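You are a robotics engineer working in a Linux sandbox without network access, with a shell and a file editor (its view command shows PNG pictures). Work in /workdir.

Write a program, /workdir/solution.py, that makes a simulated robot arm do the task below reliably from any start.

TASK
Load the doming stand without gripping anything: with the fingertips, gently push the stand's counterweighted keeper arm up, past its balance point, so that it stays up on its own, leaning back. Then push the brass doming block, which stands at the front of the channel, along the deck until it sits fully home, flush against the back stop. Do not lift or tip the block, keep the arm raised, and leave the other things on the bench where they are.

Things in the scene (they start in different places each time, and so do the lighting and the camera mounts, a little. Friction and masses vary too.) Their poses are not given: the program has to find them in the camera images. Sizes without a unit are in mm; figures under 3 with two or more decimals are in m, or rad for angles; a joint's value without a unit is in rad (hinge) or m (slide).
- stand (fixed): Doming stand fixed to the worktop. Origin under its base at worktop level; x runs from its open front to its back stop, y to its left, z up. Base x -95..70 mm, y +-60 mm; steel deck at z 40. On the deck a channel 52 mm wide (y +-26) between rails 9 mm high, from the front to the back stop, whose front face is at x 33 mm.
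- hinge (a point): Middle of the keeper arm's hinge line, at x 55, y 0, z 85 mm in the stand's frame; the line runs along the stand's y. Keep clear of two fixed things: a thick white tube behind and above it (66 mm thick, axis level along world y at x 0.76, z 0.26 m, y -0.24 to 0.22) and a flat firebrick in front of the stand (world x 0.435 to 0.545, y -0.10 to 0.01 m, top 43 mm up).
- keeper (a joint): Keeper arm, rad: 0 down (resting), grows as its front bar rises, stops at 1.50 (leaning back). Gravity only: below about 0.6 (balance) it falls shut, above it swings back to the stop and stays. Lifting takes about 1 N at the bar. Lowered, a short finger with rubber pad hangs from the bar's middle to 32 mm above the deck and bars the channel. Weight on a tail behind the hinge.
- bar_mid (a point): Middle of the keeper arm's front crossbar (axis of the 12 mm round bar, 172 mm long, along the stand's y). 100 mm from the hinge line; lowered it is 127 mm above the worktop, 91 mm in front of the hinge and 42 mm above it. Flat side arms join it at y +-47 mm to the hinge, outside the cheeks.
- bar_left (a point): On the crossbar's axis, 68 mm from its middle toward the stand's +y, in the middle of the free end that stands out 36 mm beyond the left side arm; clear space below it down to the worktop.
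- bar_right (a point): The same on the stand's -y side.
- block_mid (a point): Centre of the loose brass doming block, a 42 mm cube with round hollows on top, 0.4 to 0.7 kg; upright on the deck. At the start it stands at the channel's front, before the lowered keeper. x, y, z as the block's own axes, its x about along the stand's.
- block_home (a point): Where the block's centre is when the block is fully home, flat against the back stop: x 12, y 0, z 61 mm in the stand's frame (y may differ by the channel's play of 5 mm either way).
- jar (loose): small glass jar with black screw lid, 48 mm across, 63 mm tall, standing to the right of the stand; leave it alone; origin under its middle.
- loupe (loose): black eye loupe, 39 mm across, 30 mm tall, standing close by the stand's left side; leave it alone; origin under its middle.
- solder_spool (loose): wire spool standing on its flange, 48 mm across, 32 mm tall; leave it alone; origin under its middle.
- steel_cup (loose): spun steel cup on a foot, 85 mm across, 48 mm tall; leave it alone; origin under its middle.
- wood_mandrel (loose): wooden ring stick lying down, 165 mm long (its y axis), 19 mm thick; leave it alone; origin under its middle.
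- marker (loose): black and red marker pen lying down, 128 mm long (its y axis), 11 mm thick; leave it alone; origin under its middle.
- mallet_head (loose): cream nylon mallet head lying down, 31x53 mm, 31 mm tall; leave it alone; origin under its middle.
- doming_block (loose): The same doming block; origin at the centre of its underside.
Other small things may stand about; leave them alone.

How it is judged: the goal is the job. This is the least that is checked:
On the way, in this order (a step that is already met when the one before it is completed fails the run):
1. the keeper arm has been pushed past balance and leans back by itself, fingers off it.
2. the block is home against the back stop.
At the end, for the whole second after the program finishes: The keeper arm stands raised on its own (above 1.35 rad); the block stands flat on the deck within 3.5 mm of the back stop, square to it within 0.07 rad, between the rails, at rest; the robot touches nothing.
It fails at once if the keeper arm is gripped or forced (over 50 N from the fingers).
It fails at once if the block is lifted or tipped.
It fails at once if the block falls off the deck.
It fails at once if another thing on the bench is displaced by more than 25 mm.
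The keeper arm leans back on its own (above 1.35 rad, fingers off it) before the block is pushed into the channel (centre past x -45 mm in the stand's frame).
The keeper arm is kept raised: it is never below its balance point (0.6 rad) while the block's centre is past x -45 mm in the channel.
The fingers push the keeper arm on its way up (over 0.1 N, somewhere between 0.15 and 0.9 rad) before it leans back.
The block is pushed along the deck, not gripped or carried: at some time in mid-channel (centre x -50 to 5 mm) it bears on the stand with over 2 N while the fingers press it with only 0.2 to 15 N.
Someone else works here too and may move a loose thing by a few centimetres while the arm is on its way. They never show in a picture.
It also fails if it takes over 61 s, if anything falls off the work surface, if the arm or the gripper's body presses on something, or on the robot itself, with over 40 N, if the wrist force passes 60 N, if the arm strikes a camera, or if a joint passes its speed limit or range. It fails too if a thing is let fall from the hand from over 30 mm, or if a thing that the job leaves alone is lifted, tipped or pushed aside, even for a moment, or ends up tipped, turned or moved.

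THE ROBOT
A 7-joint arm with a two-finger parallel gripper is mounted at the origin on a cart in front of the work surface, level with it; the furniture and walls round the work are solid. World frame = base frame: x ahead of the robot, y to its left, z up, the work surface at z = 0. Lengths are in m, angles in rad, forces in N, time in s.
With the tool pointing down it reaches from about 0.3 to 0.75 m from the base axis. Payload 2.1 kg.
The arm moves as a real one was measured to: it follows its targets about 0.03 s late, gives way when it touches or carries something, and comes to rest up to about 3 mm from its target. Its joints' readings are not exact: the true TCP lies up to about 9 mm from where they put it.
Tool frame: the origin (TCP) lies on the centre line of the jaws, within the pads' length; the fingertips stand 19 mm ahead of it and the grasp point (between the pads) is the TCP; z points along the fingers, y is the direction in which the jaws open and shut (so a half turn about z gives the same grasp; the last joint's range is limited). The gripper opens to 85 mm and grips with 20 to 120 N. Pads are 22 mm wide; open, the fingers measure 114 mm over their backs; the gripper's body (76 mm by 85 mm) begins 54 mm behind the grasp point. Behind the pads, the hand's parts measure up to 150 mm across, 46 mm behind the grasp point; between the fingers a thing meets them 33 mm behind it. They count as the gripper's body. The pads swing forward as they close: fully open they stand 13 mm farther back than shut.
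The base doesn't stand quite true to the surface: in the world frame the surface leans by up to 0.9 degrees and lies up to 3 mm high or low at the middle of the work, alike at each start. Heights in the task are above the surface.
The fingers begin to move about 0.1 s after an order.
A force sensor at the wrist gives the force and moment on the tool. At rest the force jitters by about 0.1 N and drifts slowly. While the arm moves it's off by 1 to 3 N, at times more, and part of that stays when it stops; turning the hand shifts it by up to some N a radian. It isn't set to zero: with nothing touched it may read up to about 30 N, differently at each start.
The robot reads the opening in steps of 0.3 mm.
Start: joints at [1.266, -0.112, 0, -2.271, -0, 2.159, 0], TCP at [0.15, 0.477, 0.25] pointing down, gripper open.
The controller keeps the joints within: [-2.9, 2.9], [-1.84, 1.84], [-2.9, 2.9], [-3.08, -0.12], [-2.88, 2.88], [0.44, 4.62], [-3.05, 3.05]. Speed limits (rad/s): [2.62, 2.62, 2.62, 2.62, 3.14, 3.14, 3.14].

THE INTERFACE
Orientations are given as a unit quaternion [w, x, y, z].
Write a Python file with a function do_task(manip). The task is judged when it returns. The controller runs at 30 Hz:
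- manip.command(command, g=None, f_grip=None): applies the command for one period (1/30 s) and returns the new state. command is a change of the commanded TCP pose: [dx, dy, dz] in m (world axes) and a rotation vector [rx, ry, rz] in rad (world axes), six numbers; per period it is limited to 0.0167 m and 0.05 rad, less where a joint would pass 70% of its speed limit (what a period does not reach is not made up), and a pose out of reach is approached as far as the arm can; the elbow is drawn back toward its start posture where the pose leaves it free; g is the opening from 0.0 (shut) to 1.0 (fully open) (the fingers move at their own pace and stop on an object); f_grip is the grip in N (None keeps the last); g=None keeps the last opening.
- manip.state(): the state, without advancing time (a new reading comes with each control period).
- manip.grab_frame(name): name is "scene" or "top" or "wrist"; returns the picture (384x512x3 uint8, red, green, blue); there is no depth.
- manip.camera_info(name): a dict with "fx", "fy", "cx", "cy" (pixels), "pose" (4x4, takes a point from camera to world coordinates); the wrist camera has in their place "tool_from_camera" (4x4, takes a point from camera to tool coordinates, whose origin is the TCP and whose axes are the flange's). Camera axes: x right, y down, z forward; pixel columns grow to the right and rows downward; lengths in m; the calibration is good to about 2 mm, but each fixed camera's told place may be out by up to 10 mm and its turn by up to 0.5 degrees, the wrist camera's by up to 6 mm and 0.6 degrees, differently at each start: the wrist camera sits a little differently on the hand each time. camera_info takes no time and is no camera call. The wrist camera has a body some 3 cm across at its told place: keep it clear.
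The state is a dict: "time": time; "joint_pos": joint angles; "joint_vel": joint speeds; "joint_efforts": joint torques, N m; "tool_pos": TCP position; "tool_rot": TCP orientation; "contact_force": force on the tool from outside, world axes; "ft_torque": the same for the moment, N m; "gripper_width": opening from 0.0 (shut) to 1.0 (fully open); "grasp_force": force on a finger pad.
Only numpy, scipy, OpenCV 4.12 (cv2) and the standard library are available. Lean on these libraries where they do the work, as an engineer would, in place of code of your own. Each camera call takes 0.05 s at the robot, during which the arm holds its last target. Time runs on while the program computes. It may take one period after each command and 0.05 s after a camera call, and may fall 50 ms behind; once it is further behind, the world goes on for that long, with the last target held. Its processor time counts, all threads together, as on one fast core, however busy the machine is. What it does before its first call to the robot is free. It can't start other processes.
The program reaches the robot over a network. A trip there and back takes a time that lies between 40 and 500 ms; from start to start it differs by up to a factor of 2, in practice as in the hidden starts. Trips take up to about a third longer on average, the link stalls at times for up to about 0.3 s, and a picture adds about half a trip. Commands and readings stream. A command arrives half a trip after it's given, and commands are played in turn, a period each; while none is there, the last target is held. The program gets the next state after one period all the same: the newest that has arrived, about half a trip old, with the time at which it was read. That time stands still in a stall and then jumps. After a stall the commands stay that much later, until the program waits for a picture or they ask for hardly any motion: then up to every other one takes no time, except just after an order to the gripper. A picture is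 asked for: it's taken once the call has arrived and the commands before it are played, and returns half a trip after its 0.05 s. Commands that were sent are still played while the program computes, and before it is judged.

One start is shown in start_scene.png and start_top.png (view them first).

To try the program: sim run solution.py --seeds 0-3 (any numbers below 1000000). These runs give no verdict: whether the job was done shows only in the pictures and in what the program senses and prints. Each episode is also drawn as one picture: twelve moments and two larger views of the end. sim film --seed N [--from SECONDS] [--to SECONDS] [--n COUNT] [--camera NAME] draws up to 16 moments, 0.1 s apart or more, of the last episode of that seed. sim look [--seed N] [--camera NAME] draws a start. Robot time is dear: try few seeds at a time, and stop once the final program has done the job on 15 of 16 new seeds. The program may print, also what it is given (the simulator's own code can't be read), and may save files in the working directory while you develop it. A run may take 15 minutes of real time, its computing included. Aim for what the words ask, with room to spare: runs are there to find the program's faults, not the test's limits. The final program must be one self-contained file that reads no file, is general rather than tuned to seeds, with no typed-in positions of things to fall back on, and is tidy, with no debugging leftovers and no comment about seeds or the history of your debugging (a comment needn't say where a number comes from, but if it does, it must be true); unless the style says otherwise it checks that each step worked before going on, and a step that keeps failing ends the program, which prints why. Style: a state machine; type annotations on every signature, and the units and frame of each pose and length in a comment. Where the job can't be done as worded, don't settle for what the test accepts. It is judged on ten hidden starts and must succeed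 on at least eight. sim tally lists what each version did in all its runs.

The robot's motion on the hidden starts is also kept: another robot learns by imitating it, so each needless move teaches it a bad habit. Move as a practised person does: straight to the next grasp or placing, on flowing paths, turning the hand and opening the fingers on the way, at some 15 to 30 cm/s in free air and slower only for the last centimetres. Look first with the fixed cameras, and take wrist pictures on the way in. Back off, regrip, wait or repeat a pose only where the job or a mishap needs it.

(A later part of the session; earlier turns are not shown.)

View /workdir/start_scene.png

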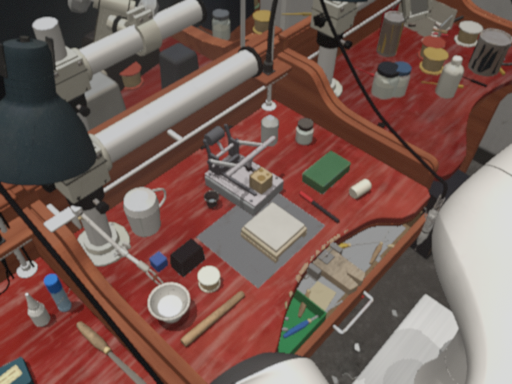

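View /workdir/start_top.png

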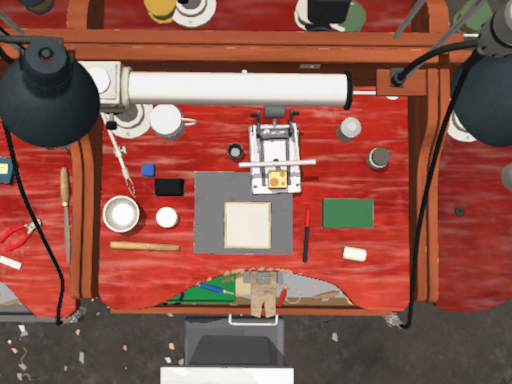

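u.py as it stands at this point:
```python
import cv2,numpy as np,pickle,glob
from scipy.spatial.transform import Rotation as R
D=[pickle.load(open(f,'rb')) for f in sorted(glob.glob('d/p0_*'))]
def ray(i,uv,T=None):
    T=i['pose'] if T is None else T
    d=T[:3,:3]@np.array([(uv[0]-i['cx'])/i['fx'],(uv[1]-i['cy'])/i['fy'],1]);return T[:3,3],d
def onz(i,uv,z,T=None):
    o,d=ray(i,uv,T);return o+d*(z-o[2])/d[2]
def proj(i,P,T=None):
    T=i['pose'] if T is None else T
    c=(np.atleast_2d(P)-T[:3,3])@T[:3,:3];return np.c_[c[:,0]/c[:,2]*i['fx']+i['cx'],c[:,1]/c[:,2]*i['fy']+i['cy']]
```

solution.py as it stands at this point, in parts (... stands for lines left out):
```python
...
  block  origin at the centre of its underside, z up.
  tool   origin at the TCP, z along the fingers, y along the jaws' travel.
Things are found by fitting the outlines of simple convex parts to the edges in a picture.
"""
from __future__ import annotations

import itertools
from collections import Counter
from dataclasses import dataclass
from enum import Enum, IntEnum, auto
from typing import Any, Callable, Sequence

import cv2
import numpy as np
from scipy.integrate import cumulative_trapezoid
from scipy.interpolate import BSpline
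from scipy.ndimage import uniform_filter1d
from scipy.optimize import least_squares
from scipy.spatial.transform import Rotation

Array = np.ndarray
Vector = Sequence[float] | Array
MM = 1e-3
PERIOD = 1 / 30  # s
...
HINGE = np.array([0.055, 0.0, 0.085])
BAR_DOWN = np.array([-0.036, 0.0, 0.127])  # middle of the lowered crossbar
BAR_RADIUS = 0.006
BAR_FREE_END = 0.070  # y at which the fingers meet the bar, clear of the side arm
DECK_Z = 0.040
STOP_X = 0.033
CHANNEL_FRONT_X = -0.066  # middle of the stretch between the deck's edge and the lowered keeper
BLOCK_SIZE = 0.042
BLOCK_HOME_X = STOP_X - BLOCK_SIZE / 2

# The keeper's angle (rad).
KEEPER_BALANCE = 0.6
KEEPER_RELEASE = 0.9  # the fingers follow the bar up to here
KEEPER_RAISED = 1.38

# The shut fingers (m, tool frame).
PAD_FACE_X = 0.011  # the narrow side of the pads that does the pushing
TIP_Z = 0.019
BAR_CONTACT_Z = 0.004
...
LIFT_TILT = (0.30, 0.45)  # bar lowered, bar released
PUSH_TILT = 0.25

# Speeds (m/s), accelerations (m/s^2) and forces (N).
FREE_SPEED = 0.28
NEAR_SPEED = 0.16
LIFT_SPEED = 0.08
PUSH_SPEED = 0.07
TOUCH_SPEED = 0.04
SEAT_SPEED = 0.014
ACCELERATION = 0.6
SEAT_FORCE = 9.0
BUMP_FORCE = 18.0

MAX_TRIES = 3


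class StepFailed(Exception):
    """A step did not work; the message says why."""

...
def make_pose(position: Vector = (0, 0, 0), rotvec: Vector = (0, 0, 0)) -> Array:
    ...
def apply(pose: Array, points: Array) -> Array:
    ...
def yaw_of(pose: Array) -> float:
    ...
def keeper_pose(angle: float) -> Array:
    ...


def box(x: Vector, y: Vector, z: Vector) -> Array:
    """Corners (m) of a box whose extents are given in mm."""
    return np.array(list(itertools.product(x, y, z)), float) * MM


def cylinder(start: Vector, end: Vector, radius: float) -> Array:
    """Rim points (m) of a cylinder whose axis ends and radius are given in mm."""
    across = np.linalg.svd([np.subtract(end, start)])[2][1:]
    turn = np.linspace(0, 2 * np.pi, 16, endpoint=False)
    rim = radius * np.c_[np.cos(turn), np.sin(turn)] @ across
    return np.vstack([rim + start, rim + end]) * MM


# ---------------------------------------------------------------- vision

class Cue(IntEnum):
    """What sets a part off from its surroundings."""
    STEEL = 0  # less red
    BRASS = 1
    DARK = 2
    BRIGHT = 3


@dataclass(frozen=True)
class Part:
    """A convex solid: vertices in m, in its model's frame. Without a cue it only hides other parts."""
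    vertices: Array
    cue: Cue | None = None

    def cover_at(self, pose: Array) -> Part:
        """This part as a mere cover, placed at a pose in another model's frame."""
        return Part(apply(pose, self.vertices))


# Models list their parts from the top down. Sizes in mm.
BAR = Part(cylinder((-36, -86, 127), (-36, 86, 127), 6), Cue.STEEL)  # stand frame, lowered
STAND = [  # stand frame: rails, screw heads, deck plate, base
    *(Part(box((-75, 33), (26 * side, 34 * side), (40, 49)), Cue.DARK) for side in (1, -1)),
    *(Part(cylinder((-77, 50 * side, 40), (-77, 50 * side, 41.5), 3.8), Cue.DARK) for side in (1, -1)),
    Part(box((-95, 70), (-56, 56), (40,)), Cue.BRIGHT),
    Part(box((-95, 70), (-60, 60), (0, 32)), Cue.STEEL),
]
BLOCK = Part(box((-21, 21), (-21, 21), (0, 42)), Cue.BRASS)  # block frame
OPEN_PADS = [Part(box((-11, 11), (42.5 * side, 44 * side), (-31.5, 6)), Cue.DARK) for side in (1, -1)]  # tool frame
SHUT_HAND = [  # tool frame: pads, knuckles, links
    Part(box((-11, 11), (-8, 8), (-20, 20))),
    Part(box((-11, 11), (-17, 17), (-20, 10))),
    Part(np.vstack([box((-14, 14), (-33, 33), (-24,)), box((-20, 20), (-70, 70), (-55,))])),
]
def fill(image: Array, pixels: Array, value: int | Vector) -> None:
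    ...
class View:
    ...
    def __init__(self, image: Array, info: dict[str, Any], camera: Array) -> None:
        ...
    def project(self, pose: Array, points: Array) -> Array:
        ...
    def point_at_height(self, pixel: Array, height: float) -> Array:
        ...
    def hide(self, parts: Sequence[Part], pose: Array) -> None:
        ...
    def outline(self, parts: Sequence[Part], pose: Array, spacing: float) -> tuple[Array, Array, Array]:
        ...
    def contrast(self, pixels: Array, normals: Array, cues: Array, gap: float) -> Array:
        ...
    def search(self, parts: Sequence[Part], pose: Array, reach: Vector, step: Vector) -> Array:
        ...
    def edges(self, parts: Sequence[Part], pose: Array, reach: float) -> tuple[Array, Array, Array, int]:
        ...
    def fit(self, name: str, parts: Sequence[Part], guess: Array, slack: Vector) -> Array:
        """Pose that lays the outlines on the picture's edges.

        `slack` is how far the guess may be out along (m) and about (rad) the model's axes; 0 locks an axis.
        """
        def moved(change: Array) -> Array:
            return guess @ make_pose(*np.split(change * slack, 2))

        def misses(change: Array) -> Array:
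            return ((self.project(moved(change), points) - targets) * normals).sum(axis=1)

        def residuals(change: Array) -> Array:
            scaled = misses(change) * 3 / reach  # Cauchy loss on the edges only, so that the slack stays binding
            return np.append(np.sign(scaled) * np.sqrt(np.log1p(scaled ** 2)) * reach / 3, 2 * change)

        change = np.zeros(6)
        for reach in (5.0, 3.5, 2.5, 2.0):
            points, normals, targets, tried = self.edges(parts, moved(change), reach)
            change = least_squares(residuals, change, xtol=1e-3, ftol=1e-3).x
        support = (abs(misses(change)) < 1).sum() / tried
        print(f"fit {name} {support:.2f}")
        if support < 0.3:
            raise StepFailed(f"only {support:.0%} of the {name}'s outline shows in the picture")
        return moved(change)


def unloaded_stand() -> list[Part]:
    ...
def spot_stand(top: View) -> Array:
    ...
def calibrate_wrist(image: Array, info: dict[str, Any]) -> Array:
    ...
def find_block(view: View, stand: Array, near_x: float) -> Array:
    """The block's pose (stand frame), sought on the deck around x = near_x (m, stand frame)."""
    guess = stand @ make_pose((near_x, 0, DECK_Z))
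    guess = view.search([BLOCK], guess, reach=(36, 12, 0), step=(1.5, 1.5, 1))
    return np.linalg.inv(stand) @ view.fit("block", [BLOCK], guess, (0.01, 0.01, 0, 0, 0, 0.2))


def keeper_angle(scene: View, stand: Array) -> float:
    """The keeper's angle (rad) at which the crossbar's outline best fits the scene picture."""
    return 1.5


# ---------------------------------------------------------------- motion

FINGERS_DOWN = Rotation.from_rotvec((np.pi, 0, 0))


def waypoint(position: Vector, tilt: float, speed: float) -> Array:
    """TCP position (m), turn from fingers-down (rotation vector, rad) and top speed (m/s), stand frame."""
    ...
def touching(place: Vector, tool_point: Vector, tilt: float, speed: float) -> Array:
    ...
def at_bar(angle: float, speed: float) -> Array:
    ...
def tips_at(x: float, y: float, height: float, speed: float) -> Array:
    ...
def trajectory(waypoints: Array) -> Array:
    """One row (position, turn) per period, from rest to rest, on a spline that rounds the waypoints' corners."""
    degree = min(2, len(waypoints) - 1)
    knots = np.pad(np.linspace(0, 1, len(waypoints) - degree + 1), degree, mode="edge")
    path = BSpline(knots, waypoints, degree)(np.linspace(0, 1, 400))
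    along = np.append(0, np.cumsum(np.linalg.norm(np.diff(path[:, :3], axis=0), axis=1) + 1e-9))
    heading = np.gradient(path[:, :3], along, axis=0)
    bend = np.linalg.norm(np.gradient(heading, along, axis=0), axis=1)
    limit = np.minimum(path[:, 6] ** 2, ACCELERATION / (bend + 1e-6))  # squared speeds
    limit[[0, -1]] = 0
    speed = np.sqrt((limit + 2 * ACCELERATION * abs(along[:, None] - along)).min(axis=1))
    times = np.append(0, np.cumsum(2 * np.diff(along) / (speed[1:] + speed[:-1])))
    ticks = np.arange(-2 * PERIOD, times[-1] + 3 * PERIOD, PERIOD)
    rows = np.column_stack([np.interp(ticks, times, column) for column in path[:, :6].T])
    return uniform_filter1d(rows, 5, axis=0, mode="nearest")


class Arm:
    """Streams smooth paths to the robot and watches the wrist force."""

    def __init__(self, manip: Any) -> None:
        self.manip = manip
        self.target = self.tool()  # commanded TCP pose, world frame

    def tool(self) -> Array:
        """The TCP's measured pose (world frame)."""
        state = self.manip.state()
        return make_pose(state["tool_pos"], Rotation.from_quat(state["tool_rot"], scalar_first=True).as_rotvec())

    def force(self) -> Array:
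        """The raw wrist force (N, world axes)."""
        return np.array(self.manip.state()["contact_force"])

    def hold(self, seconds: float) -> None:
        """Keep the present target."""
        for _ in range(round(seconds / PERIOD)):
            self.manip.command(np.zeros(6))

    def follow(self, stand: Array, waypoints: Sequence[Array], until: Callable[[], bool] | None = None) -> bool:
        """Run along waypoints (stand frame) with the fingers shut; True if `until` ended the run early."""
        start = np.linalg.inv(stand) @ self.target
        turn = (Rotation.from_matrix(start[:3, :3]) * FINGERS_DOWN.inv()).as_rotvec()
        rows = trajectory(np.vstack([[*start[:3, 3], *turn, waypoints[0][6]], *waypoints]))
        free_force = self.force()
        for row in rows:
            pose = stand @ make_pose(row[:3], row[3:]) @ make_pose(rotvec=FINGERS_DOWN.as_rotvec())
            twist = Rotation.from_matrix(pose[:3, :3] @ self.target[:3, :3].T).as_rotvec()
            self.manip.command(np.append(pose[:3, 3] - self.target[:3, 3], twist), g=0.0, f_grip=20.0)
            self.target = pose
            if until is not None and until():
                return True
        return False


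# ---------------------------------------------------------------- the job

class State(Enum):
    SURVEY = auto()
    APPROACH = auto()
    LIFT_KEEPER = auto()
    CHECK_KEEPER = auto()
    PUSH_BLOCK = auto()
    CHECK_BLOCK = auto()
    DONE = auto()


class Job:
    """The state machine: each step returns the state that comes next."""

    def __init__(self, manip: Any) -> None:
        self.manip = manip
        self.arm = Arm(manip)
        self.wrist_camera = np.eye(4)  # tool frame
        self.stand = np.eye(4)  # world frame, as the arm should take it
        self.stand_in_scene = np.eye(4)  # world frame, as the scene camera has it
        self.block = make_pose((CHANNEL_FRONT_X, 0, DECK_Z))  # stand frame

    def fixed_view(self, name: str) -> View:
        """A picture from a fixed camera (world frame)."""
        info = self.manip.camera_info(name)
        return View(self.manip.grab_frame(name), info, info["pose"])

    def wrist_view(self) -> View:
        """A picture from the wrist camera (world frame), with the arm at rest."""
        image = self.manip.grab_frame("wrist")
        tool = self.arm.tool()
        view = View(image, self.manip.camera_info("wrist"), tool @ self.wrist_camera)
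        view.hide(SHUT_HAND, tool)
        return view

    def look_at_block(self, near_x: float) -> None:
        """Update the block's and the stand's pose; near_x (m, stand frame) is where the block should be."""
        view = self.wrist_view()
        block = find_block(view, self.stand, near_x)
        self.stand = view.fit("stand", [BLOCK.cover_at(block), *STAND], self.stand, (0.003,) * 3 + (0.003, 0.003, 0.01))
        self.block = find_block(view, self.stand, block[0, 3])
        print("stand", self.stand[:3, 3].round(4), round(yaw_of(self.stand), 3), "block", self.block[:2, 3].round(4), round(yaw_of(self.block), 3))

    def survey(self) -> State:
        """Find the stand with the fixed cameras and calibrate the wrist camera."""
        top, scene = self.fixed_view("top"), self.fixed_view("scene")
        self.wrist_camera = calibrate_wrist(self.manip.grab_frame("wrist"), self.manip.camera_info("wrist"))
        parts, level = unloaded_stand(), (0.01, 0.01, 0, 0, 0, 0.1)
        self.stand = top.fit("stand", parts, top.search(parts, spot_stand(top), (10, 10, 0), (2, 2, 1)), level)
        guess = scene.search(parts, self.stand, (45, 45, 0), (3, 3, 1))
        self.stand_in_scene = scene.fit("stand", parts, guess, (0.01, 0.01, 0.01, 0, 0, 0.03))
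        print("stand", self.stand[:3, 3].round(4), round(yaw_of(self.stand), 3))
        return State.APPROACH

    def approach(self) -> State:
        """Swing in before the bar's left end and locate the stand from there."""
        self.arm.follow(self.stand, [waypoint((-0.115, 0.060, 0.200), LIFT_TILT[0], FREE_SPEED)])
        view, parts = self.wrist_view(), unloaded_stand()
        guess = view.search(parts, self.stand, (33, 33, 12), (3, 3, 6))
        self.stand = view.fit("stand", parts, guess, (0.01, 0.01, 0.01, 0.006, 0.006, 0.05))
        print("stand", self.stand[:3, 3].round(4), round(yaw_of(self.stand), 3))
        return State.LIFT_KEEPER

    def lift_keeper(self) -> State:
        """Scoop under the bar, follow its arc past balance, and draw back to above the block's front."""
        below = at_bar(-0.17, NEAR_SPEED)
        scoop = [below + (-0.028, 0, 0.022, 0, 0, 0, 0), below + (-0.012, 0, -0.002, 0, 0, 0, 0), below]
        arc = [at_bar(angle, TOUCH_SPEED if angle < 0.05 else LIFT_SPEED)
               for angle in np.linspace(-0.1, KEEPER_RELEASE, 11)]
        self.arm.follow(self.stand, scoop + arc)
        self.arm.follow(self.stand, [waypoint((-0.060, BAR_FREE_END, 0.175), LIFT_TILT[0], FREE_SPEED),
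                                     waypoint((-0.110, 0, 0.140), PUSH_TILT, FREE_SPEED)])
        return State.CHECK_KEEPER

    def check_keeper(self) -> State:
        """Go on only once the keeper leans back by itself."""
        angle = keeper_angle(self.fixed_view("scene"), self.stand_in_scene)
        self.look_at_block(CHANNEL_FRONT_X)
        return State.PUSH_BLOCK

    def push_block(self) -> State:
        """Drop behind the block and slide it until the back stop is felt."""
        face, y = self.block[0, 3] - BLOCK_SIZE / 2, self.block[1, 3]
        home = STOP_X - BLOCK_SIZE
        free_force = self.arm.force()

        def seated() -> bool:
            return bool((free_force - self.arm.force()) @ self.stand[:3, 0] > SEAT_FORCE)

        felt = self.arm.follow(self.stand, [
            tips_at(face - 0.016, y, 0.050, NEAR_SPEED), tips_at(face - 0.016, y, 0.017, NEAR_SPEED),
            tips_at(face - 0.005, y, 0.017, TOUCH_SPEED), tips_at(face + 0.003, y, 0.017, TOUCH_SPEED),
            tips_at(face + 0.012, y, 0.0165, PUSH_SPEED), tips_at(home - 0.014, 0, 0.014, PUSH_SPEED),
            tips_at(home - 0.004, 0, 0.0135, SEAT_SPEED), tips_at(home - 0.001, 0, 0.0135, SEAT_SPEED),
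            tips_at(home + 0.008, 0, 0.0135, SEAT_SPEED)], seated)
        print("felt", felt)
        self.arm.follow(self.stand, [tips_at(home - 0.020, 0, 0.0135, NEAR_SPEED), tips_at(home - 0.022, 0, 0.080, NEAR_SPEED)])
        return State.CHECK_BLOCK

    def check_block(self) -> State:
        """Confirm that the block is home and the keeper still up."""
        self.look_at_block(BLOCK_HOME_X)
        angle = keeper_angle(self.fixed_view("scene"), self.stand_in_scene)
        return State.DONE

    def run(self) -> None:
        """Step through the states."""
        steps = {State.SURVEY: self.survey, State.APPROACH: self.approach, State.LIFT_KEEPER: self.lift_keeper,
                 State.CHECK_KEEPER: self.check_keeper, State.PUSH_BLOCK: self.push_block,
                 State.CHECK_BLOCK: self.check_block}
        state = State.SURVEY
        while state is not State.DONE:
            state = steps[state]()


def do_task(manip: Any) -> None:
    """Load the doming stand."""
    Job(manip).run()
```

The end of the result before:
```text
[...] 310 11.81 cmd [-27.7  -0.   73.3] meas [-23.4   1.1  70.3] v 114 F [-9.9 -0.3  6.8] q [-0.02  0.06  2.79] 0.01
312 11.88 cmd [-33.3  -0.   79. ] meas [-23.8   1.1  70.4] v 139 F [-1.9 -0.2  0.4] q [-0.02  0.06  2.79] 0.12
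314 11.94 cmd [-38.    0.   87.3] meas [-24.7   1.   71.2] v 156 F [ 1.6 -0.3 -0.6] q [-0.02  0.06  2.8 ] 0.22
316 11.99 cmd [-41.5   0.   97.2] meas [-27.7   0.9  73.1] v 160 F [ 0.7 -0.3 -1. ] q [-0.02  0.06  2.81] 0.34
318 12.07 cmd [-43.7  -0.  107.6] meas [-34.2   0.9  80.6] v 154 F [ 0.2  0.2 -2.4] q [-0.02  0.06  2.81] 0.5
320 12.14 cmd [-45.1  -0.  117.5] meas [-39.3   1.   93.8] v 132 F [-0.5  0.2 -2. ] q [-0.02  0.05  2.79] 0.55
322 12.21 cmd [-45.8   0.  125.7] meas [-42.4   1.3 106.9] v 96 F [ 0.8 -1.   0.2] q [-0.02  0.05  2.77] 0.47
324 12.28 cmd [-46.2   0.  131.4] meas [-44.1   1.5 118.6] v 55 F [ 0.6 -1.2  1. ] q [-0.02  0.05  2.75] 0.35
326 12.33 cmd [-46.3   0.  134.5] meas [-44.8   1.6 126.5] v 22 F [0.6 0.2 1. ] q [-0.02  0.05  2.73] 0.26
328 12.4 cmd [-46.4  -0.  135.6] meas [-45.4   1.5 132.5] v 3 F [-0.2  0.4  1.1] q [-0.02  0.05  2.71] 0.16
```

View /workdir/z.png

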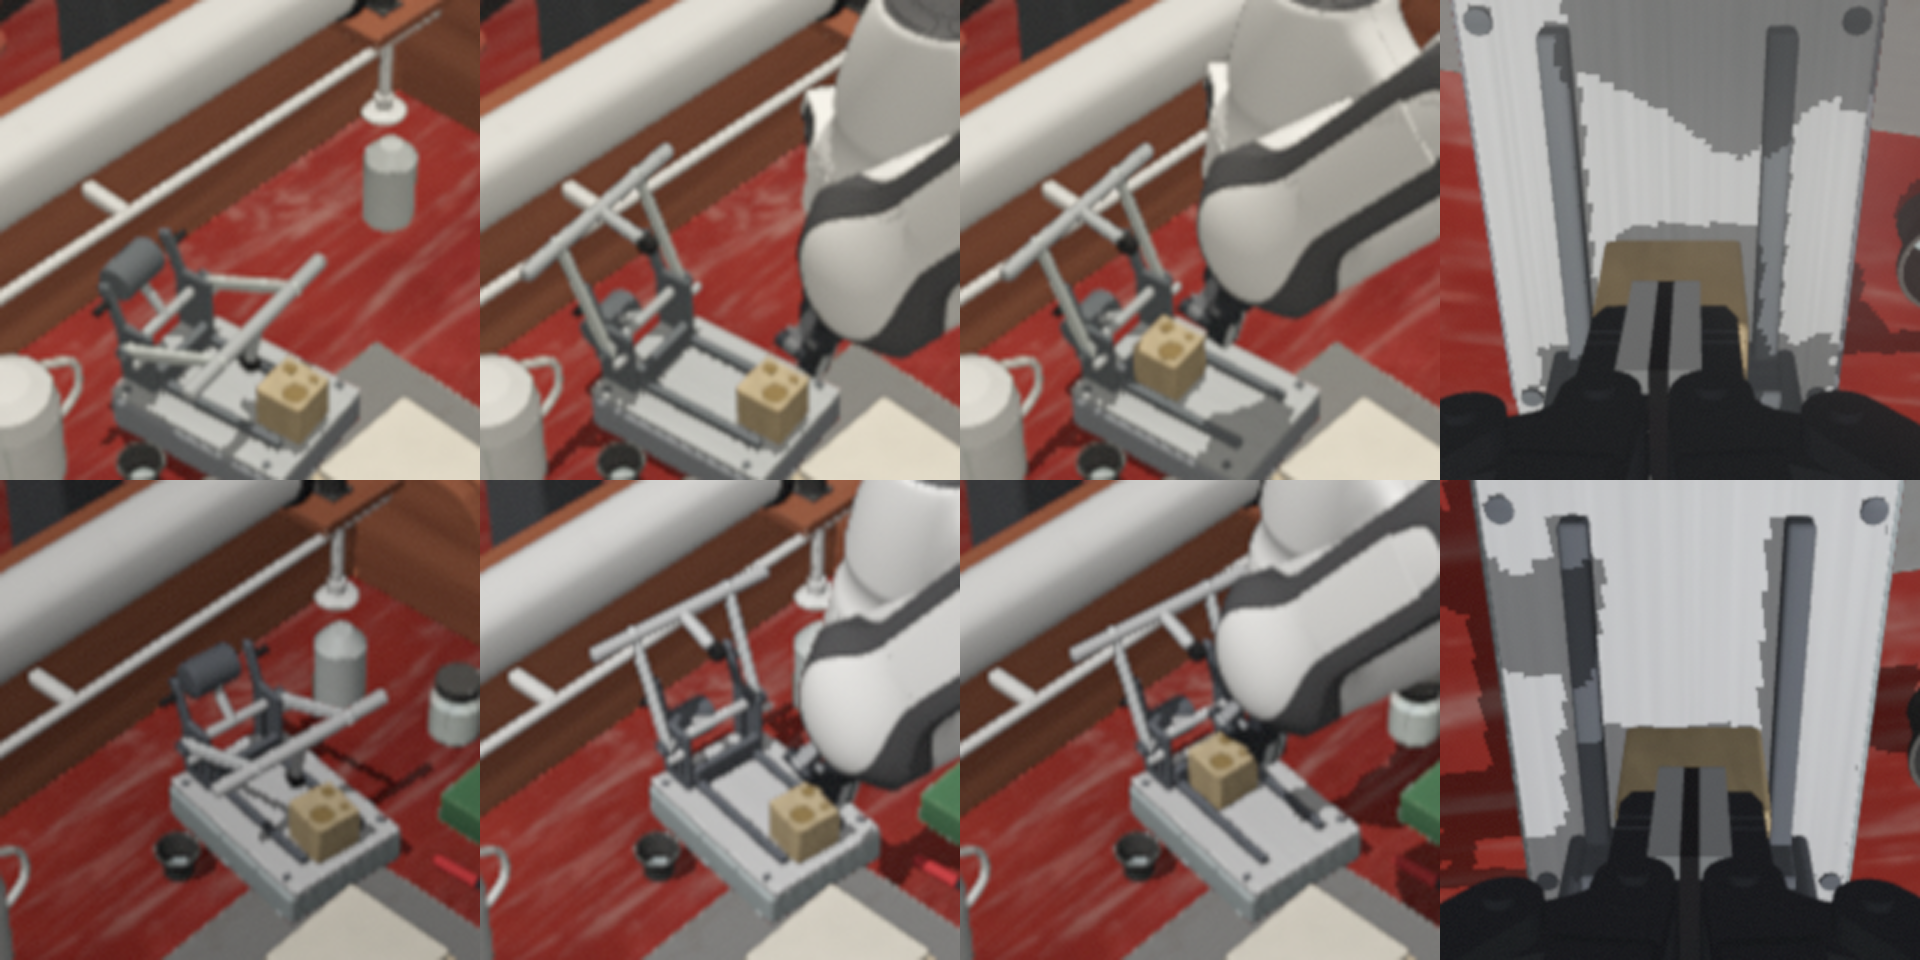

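```bash
cd /workdir; cat > t5.py <<'E'
from u import *
from solution import *
import sys
def draw(view,items,f,roi):
    im=cv2.resize(view.image[...,::-1].astype(np.uint8),None,fx=f,fy=f,interpolation=cv2.INTER_CUBIC)
    for parts,pose in items:
        p,n,c=view.outline(parts,pose,3.)
        for u in view.project(pose,p):cv2.circle(im,tuple(np.rint((u+.5)*f-.5).astype(int)),1,(0,255,0),-1)
    return im[roi[1]*f:roi[3]*f,roi[0]*f:roi[2]*f]
KEEP=[BAR]+[Part(cylinder((-36,47*s,127),(55,47*s,85),4.5),Cue.STEEL) for s in (1,-1)]
o=[]
for t in ('72333','66490'):
    fr,log=pickle.load(open('d/r_%s.pkl'%t,'rb'))
    tc=calibrate_wrist(fr[2][1],fr[2][2]);S=log[-1][3]
    _,im,i,st,_=fr[-2];tool=make_pose(st['tool_pos'],Rotation.from_quat(st['tool_rot'],scalar_first=True).as_rotvec())
    v=View(im,i,tool@tc);v.hide(SHUT_HAND,tool)
    B=find_block(v,S,.012);print(B[:3,3])
    S2=v.fit('s',[BLOCK.cover_at(B),*STAND],S,(.003,)*5+(.01,));print(S[:3,3],S2[:3,3],Rotation.from_matrix(S[:3,:3]).as_rotvec(),Rotation.from_matrix(S2[:3,:3]).as_rotvec())
    a=draw(v,[(STAND,S2),([BLOCK],S2@make_pose((.012,0,.04)))],3,(130,70,380,320))
    sc=[View(f[1],f[2],f[2]['pose']) for f in fr if f[0]=='scene'];parts=unloaded_stand()
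    T=sc[0].fit('scene',parts,sc[0].search(parts,S,(45,45,0),(3,3,1)),(.01,.01,.01,0,0,.03))
    for s in sc:
        r=[]
        for k in np.arange(0,1.61,.05):
            P=T@keeper_pose(k);p,n,c=s.outline(KEEP,P,3.);r.append(s.contrast(s.project(P,p)[:,None],n,c,1.5).clip(-.5,.5).mean())
        print((np.array(r)*100).astype(int))
    B=sc[2].fit('b',[BLOCK],T@make_pose((.012,0,.04)),(.01,.01,0,0,0,.2));print('scene block',(np.linalg.inv(T)@B)[:3,3])
    o.append(np.hstack([a,draw(sc[2],[(KEEP,T@keeper_pose(1.5)),([BLOCK],T@make_pose((.012,0,.04)))],6,(160,90,285,215))]))
cv2.imwrite('z.png',np.vstack(o))
E
python3 t5.py
```

View /workdir/z.png

```text
fit gripper 0.66
fit block 1.00
[0.014402   0.00013305 0.04      ]
fit s 0.58
[ 0.65827881 -0.01481178  0.00192296] [ 0.65633647 -0.0153429   0.00222494] [-0.00585291 -0.00049522  0.14590425] [-0.00704596 -0.00141643  0.14546015]
fit scene 0.64
[ 24  17   2  -2  -2  -3  -2   3   6   2   4  11   0  -9 -13 -12  -2  11
  10   4   3   3  -1  -2   2   7  11  10   9   7   2   0  -3]
[ 1 -2 -1  1  0 -3 -2  2  3  1  3  8  0 -4 -4 -3 -1 -2  2  7  3 -4 -6 -4
  0  2  3 10 20 32 31 23 10]
[ 0  0  0  0  2  2  0  0  0  0  5  8  3 -2 -2 -3 -3 -4  1  6  2 -4 -6 -4
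  0  1  3 10 20 32 30 23 10]
fit b 0.89
scene block [ 0.01121393 -0.00037681  0.04      ]
fit gripper 0.65
fit block 0.90
[0.01476551 0.00165055 0.04      ]
fit s 0.61
[ 0.65345158 -0.13165151  0.0019184 ] [ 0.65313413 -0.13169187  0.00258595] [-0.00027553  0.00345051 -0.14997276] [ 0.00094595  0.00241393 -0.15023694]
fit scene 0.65
[19 12  0 -1  3  5 -4  0 16 15 -3 -4  0 -1 -5 -1  2  5 11 12  6 -2 -5 -4
  0  4  9 12 10  8  3  0 -3]
[  1   0  -1  -2   0   0 -10  -2  12  11   1   2   6   2  -6 -12  -7   2
   6   3   0  -2  -5  -4  -3   0   7  15  25  33  35  30  24]
[ 1  1  0  2  2 -1 -9 -4  8  7  0  2  4  0 -3 -4 -1  3  3  0 -1  0 -2  0
  0  2  6  9 15 24 26 23 18]
fit b 0.78
scene block [1.40453379e-02 9.24646666e-05 4.00000000e-02]
```

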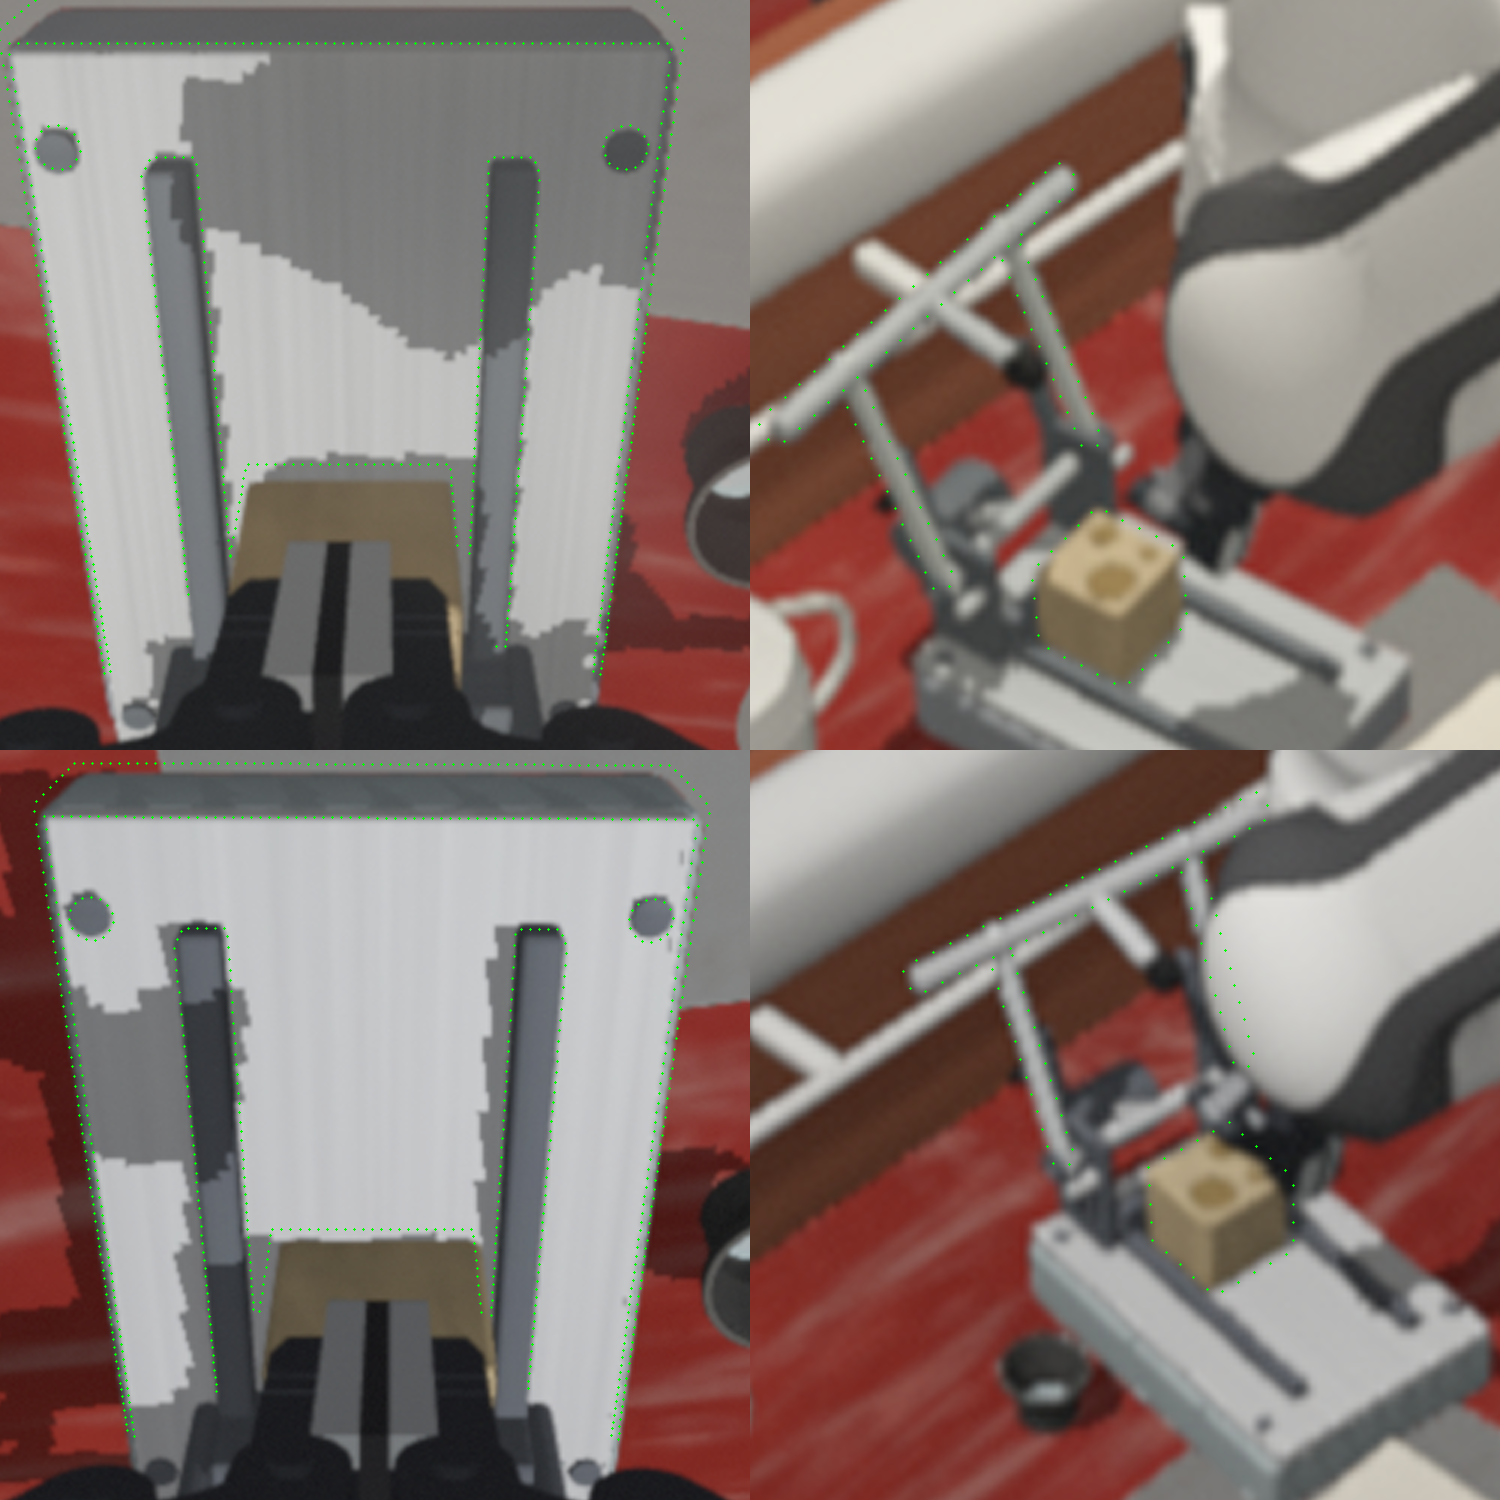

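```bash
cd /workdir; python3 - <<'E'
s=open('solution.py').read()
def rep(a,b):
    global s
    assert s.count(a)==1,a
    s=s.replace(a,b)
def between(a,b,new):
    global s
    i=s.index(a);j=s.index(b,i) if b else len(s);s=s[:i]+new+s[j:]
rep("from scipy.integrate import cumulative_trapezoid\n","")
rep("from collections import Counter\n","from collections import Counter\n")
rep("""BLOCK_HOME_X = STOP_X - BLOCK_SIZE / 2
""","""BLOCK_HOME_X = STOP_X - BLOCK_SIZE / 2
BLOCK_MAX_Y = 0.010  # farther off the channel's middle, the block would run into a rail's end
HOME_GAP = 0.002
HOME_SKEW = 0.045  # rad
""")
rep("""SEAT_SPEED = 0.014
ACCELERATION = 0.6
SEAT_FORCE = 9.0
BUMP_FORCE = 18.0
""","""SEAT_SPEED = 0.016
ACCELERATION = 0.6
SEAT_FORCE = 8.0  # along the channel, with the block about home
JAM_FORCE = 13.0  # along the channel, before that
BUMP_FORCE = 22.0  # any direction, any time
""")
rep('''def cylinder(''','''def bevelled_box(x: Vector, y: Vector, z: Vector, bevel: float) -> Array:
    """Vertices (m) of a box with bevelled edges; extents and bevel are given in mm."""
    corners = box(x, y, z)
    inward = np.sign(corners.mean(axis=0) - corners) * bevel * MM
    return np.vstack([corners + inward * (1 - axis) for axis in np.eye(3)])


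def cylinder(''')
rep("STAND = [","SIDE_ARM = Part(cylinder((-36, 47, 127), (55, 47, 85), 4.5), Cue.STEEL)  # stand frame, the left one, lowered\nSTAND = [")
rep("box((-75, 33)","box((-76, 33)")
rep("cylinder((-77, 50 * side, 40), (-77, 50 * side, 41.5), 3.8)","cylinder((-78, 50 * side, 40), (-78, 50 * side, 41.5), 3.8)")
rep("box((-95, 70), (-60, 60), (0, 32))","bevelled_box((-95, 70), (-60, 60), (0, 34), 2)")
rep("box((-21, 21), (-21, 21), (0, 42))","bevelled_box((-21, 21), (-21, 21), (0, 42), 1.5)")
rep('''        print(f"fit {name} {support:.2f}")\n''','')
between("def keeper_angle","# ---------------------------------------------------------------- motion",'''def keeper_is_raised(scene: View, stand: Array) -> bool:
    """Whether the crossbar and its left side arm both show leaning back; `stand` is in the view's frame."""
    def score(part: Part, angle: float) -> float:
        pose = stand @ keeper_pose(angle)
        points, normals, cues = scene.outline([part], pose, 3.0)
        return float(scene.contrast(scene.project(pose, points)[:, None], normals, cues, 1.5).clip(-0.5, 0.5).mean())

    best, angle = max((min(score(BAR, angle), score(SIDE_ARM, angle)), angle)
                      for angle in np.arange(KEEPER_BALANCE, 1.6, 0.03))
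    return best > 0.12 and angle > KEEPER_RAISED


''')
rep('''    ticks = np.arange(-2 * PERIOD, times[-1] + 3 * PERIOD, PERIOD)
''','''    ticks = np.arange(0, times[-1] + 2 * PERIOD, PERIOD)
''')
rep("uniform_filter1d(rows, 5,","uniform_filter1d(rows, 3,")
between("class Arm:",None,'''class Arm:
    """Streams smooth paths to the robot, with the fingers shut, and watches the wrist force."""

    def __init__(self, manip: Any) -> None:
        self.manip = manip
        self.target = self.tool()  # commanded TCP pose, world frame
        self.free_force = np.zeros(3)  # N, world axes
        self.tare()

    def tool(self) -> Array:
        """The TCP's measured pose (world frame)."""
        state = self.manip.state()
        return make_pose(state["tool_pos"], Rotation.from_quat(state["tool_rot"], scalar_first=True).as_rotvec())

    def tare(self) -> None:
        """Take the present wrist force as zero; the hand must touch nothing."""
        self.free_force = np.array(self.manip.state()["contact_force"])

    def force(self) -> Array:
        """The force (N, world axes) on the hand since the last tare."""
        return self.manip.state()["contact_force"] - self.free_force

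    def step_to(self, pose: Array) -> None:
        """Command this TCP pose (world frame) for one period."""
        twist = Rotation.from_matrix(pose[:3, :3] @ self.target[:3, :3].T).as_rotvec()
        self.manip.command(np.append(pose[:3, 3] - self.target[:3, 3], twist), g=0.0, f_grip=20.0)
        self.target = pose

    def hold(self, seconds: float) -> None:
        """Keep the present target."""
        for _ in range(round(seconds / PERIOD)):
            self.step_to(self.target)

    def follow(self, stand: Array, waypoints: Sequence[Array], until: Callable[[], bool] | None = None) -> None:
        """Run along waypoints (stand frame) to their end or `until` is true. On a bump, go back and fail."""
        start = np.linalg.inv(stand) @ self.target
        turn = (Rotation.from_matrix(start[:3, :3]) * FINGERS_DOWN.inv()).as_rotvec()
        rows = trajectory(np.vstack([[*start[:3, 3], *turn, waypoints[0][6]], *waypoints]))
        down = make_pose(rotvec=FINGERS_DOWN.as_rotvec())
        poses = [stand @ make_pose(row[:3], row[3:]) @ down for row in rows]
        for count, pose in enumerate(poses):
            self.step_to(pose)
            if until is not None and until():
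                return
            if np.linalg.norm(self.force()) > BUMP_FORCE:
                for earlier in reversed(poses[:count]):
                    self.step_to(earlier)
                raise StepFailed("the hand bumped into something")


# ---------------------------------------------------------------- the job

class State(Enum):
    SURVEY = auto()
    APPROACH = auto()
    LIFT_KEEPER = auto()
    CHECK_KEEPER = auto()
    FIND_BLOCK = auto()
    PUSH_BLOCK = auto()
    CHECK_BLOCK = auto()
    DONE = auto()


class Job:
    """The state machine. A step returns if it worked and raises StepFailed if it did not."""

    def __init__(self, manip: Any) -> None:
        self.manip = manip
        self.arm = Arm(manip)
        self.wrist_camera = np.eye(4)  # tool frame
        self.stand = np.eye(4)  # world frame, for moving the arm
        self.stand_in_scene = np.eye(4)  # world frame, with the scene camera's own error
        self.block = np.eye(4)  # stand frame
        self.block_near_x = CHANNEL_FRONT_X  # m, stand frame: where to start looking for the block

    def fixed_view(self, name: str) -> View:
        """A picture from a fixed camera (world frame)."""
        info = self.manip.camera_info(name)
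        return View(self.manip.grab_frame(name), info, info["pose"])

    def wrist_view(self) -> View:
        """A picture from the wrist camera (world frame), with the arm at rest in free air."""
        image = self.manip.grab_frame("wrist")
        self.arm.tare()
        tool = self.arm.tool()
        view = View(image, self.manip.camera_info("wrist"), tool @ self.wrist_camera)
        view.hide(SHUT_HAND, tool)
        return view

    def tips_x(self) -> float:
        """Measured x (m, stand frame) of the fingertips' leading edge."""
        return float(apply(np.linalg.inv(self.stand) @ self.arm.tool(), np.array([PAD_FACE_X, 0, TIP_Z]))[0])

    def survey(self) -> None:
        """Find the stand with the fixed cameras and calibrate the wrist camera."""
        top, scene = self.fixed_view("top"), self.fixed_view("scene")
        self.wrist_camera = calibrate_wrist(self.manip.grab_frame("wrist"), self.manip.camera_info("wrist"))
        parts = unloaded_stand()
        guess = top.search(parts, spot_stand(top), reach=(10, 10, 0), step=(2, 2, 1))
        self.stand = top.fit("stand", parts, guess, (0.01, 0.01, 0, 0, 0, 0.1))
        guess = scene.search(parts, self.stand, reach=(48, 48, 0), step=(3, 3, 1))
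        self.stand_in_scene = scene.fit("stand", parts, guess, (0.01, 0.01, 0.01, 0, 0, 0.03))

    def approach(self) -> None:
        """Swing in before the bar's left end and locate the stand from there."""
        self.arm.follow(self.stand, [waypoint((-0.115, 0.060, 0.200), LIFT_TILT[0], FREE_SPEED)])
        view, parts = self.wrist_view(), unloaded_stand()
        guess = view.search(parts, self.stand, reach=(36, 36, 12), step=(3, 3, 6))
        self.stand = view.fit("stand", parts, guess, (0.01, 0.01, 0.01, 0.006, 0.006, 0.05))

    def lift_keeper(self) -> None:
        """Scoop under the bar, follow its arc past balance, and draw back to above the channel's front."""
        below = at_bar(-0.17, NEAR_SPEED)
        scoop = [below + np.pad(offset, (0, 4)) for offset in ((-0.028, 0, 0.022), (-0.012, 0, -0.002), (0, 0, 0))]
        arc = [at_bar(angle, TOUCH_SPEED if angle < 0.05 else LIFT_SPEED)
               for angle in np.linspace(-0.1, KEEPER_RELEASE, 11)]
        self.arm.follow(self.stand, scoop + arc)
        self.arm.follow(self.stand, [waypoint((-0.060, BAR_FREE_END, 0.175), LIFT_TILT[0], FREE_SPEED),
                                     waypoint((-0.110, 0, 0.140), PUSH_TILT, FREE_SPEED)])

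    def check_keeper(self) -> None:
        """Confirm that the keeper leans back by itself, allowing it a moment if it is still swinging."""
        for wait in (0.0, 0.5, 1.0):  # s
            self.arm.hold(wait)
            if keeper_is_raised(self.fixed_view("scene"), self.stand_in_scene):
                return
        raise StepFailed("the keeper arm is not seen leaning back")

    def locate_block(self) -> None:
        """Locate the block, and the stand afresh, in a wrist picture from above the channel."""
        view = self.wrist_view()
        block = find_block(view, self.stand, self.block_near_x)
        self.stand = view.fit("stand", [BLOCK.cover_at(block), *STAND], self.stand, (0.003,) * 5 + (0.01,))
        self.block = find_block(view, self.stand, block[0, 3])
        if abs(self.block[1, 3]) > BLOCK_MAX_Y:
            raise StepFailed("the block is not in line with the channel")

    def push_block(self) -> None:
        """Drop behind the block, slide it until the back stop is felt, and draw back and up."""
        face, y = self.block[0, 3] - BLOCK_SIZE / 2, self.block[1, 3]  # m, stand frame: the face that is pushed
        home = STOP_X - BLOCK_SIZE  # the same face's x with the block home

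        def on_line(x: float) -> Array:
            # The line sinks a little, so that the pads' friction holds the block down instead of lifting it.
            to_go = (home - x) / (BLOCK_HOME_X - CHANNEL_FRONT_X)
            speed = min(np.interp(x - face, (0.002, 0.012), (TOUCH_SPEED, PUSH_SPEED)),
                        np.interp(home - x, (0.003, 0.012), (SEAT_SPEED, PUSH_SPEED)))
            return tips_at(x, y * np.clip(to_go, 0, 1), 0.0135 + 0.0035 * to_go, speed)

        def stopped() -> bool:
            limit = SEAT_FORCE if self.tips_x() > home - 0.005 else JAM_FORCE
            return bool(-self.arm.force() @ self.stand[:3, 0] > limit)

        drop = [tips_at(face - 0.016, y, height, NEAR_SPEED) for height in (0.050, 0.017)]
        # The line runs on past home: the arm gives way, and the stop is felt as a rising force.
        line = [on_line(x) for x in np.linspace(face - 0.005, home + 0.010, 24)]
        self.arm.follow(self.stand, drop + line, stopped)
        end = self.tips_x()
        self.block_near_x = end + BLOCK_SIZE / 2
        self.arm.follow(self.stand, [tips_at(end - 0.020, 0, height, NEAR_SPEED) for height in (0.014, 0.080)])

    def check_block(self) -> None:
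        """Confirm that the block is home and square."""
        self.locate_block()
        gap, skew = BLOCK_HOME_X - self.block[0, 3], yaw_of(self.block)
        place = f"the block is seen {gap / MM:.1f} mm from the back stop, turned by {skew:.3f} rad"
        if gap > HOME_GAP or abs(skew) > HOME_SKEW:
            raise StepFailed(place)
        print(f"Home: {place}.")

    def run(self) -> None:
        """Step through the states until the job is done or one of them has failed too often."""
        table = {  # state: its step, the next state if that works, the next state if it fails
            State.SURVEY: (self.survey, State.APPROACH, State.SURVEY),
            State.APPROACH: (self.approach, State.LIFT_KEEPER, State.APPROACH),
            State.LIFT_KEEPER: (self.lift_keeper, State.CHECK_KEEPER, State.APPROACH),
            State.CHECK_KEEPER: (self.check_keeper, State.FIND_BLOCK, State.APPROACH),
            State.FIND_BLOCK: (self.locate_block, State.PUSH_BLOCK, State.FIND_BLOCK),
            State.PUSH_BLOCK: (self.push_block, State.CHECK_BLOCK, State.FIND_BLOCK),
            State.CHECK_BLOCK: (self.check_block, State.RECHECK_KEEPER, State.FIND_BLOCK),
            State.RECHECK_KEEPER: (self.check_keeper, State.DONE, State.RECHECK_KEEPER),
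        }
        failures: Counter[State] = Counter()
        state = State.SURVEY
        while state is not State.DONE:
            step, onward, back = table[state]
            try:
                step()
                state = onward
            except StepFailed as reason:
                failures[state] += 1
                print(f"{state.name} failed: {reason}.")
                if failures[state] == MAX_TRIES:
                    print(f"Giving up after {MAX_TRIES} tries.")
                    return
                state = back
        print("Done: the keeper arm leans back and the block is home.")


def do_task(manip: Any) -> None:
    """Load the doming stand."""
    Job(manip).run()
''')
rep("    CHECK_BLOCK = auto()\n","    CHECK_BLOCK = auto()\n    RECHECK_KEEPER = auto()\n")
open('solution.py','w').write(s)
E
cat > t6.py <<'E'
# replay recorded pictures through the vision, with margins
from u import D,pickle,glob
import re,sys,numpy as np
src=open('solution.py').read().replace("        if support < 0.3:","        SUP.append(round(support,2))\n        if support < 0.3:").replace("    return best > 0.12","    KS.append((round(best,2),round(float(angle),2)))\n    return best > 0.12")
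import types;m=types.ModuleType('s');sys.modules['s']=m;m.SUP=[];m.KS=[];exec(src,m.__dict__)
np.set_printoptions(suppress=True,linewidth=200,legacy='1.25')
class Fake:
    def __init__(s,fr): s.fr=list(fr);s.st=fr[0][3];s.info={f[0]:f[2] for f in fr}
    def state(s):return s.st
    def camera_info(s,n):return s.info[n]
    def grab_frame(s,n):
        f=s.fr.pop([f[0] for f in s.fr].index(n));s.st=f[3];return f[1]
    def command(s,*a,**k):return s.st
sh=lambda T:np.r_[T[:3,3]*1e3,m.Rotation.from_matrix(T[:3,:3]).as_rotvec()*1e3].round(1)
for f in sorted(glob.glob('d/r_*')):
    if sys.argv[1:] and f[4:9] not in sys.argv[1:]: continue
    fr,log=pickle.load(open(f,'rb'));j=m.Job(Fake(fr));m.SUP.clear();m.KS.clear()
    j.survey();t=sh(j.stand);m.keeper_is_raised(m.View(fr[1][1],fr[1][2],fr[1][2]['pose']),j.stand_in_scene)
    j.approach();a=sh(j.stand);j.check_keeper();j.locate_block();b=sh(j.stand);B=sh(j.block)[[0,1,5]]
    j.block_near_x=.012;j.locate_block();j.check_keeper()
    S=log[-40][3];tip=[m.apply(np.linalg.inv(S),s['tool_pos']) for _,s,_,_ in log[-60:]]
    print(f[4:9],'top err',(t-a)[[0,1,5]].round(),'A',a,'dB',(b-a).round(1),'dC',(sh(j.stand)-b).round(1),'\n      blk',B,sh(j.block)[[0,1,5]],'stop err %.1f'%(max(p[0] for p in tip)*1e3+24.4),m.SUP,m.KS)
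E
python3 t6.py
```

```text
66490 top err [ 8.  6. 10.] A [ 653.6 -130.2    2.1   -1.5   -0.4 -150.5] dB [ 0.4 -1.5 -0.1  0.8 -0.5  0.9] dC [-0.6 -0.1  0.7  1.2 -0.9 -0.2] 
      blk [-65.3   1.2 -65.9] [13.4  1.7 11.5] stop err 1.1 [0.65, 0.62, 0.68, 0.6, 0.93, 0.63, 0.91, 0.97, 0.65, 0.98] [(0.17, 1.35), (0.29, 1.44), (0.28, 1.44)]
72333 top err [-8. 16.  9.] A [657.5 -12.7   3.4  -4.9  -1.5 143.4] dB [ 0.8 -2.1 -1.2 -0.6 -0.1  1.7] dC [-0.3 -0.3  0.  -1.2 -0.7  0.3] 
      blk [-66.9  -0.2  -9.5] [13.5  0.4  1.7] stop err 0.7 [0.66, 0.6, 0.64, 0.71, 0.93, 0.59, 0.91, 1.0, 0.59, 1.0] [(0.12, 1.38), (0.27, 1.47), (0.27, 1.47)]
```

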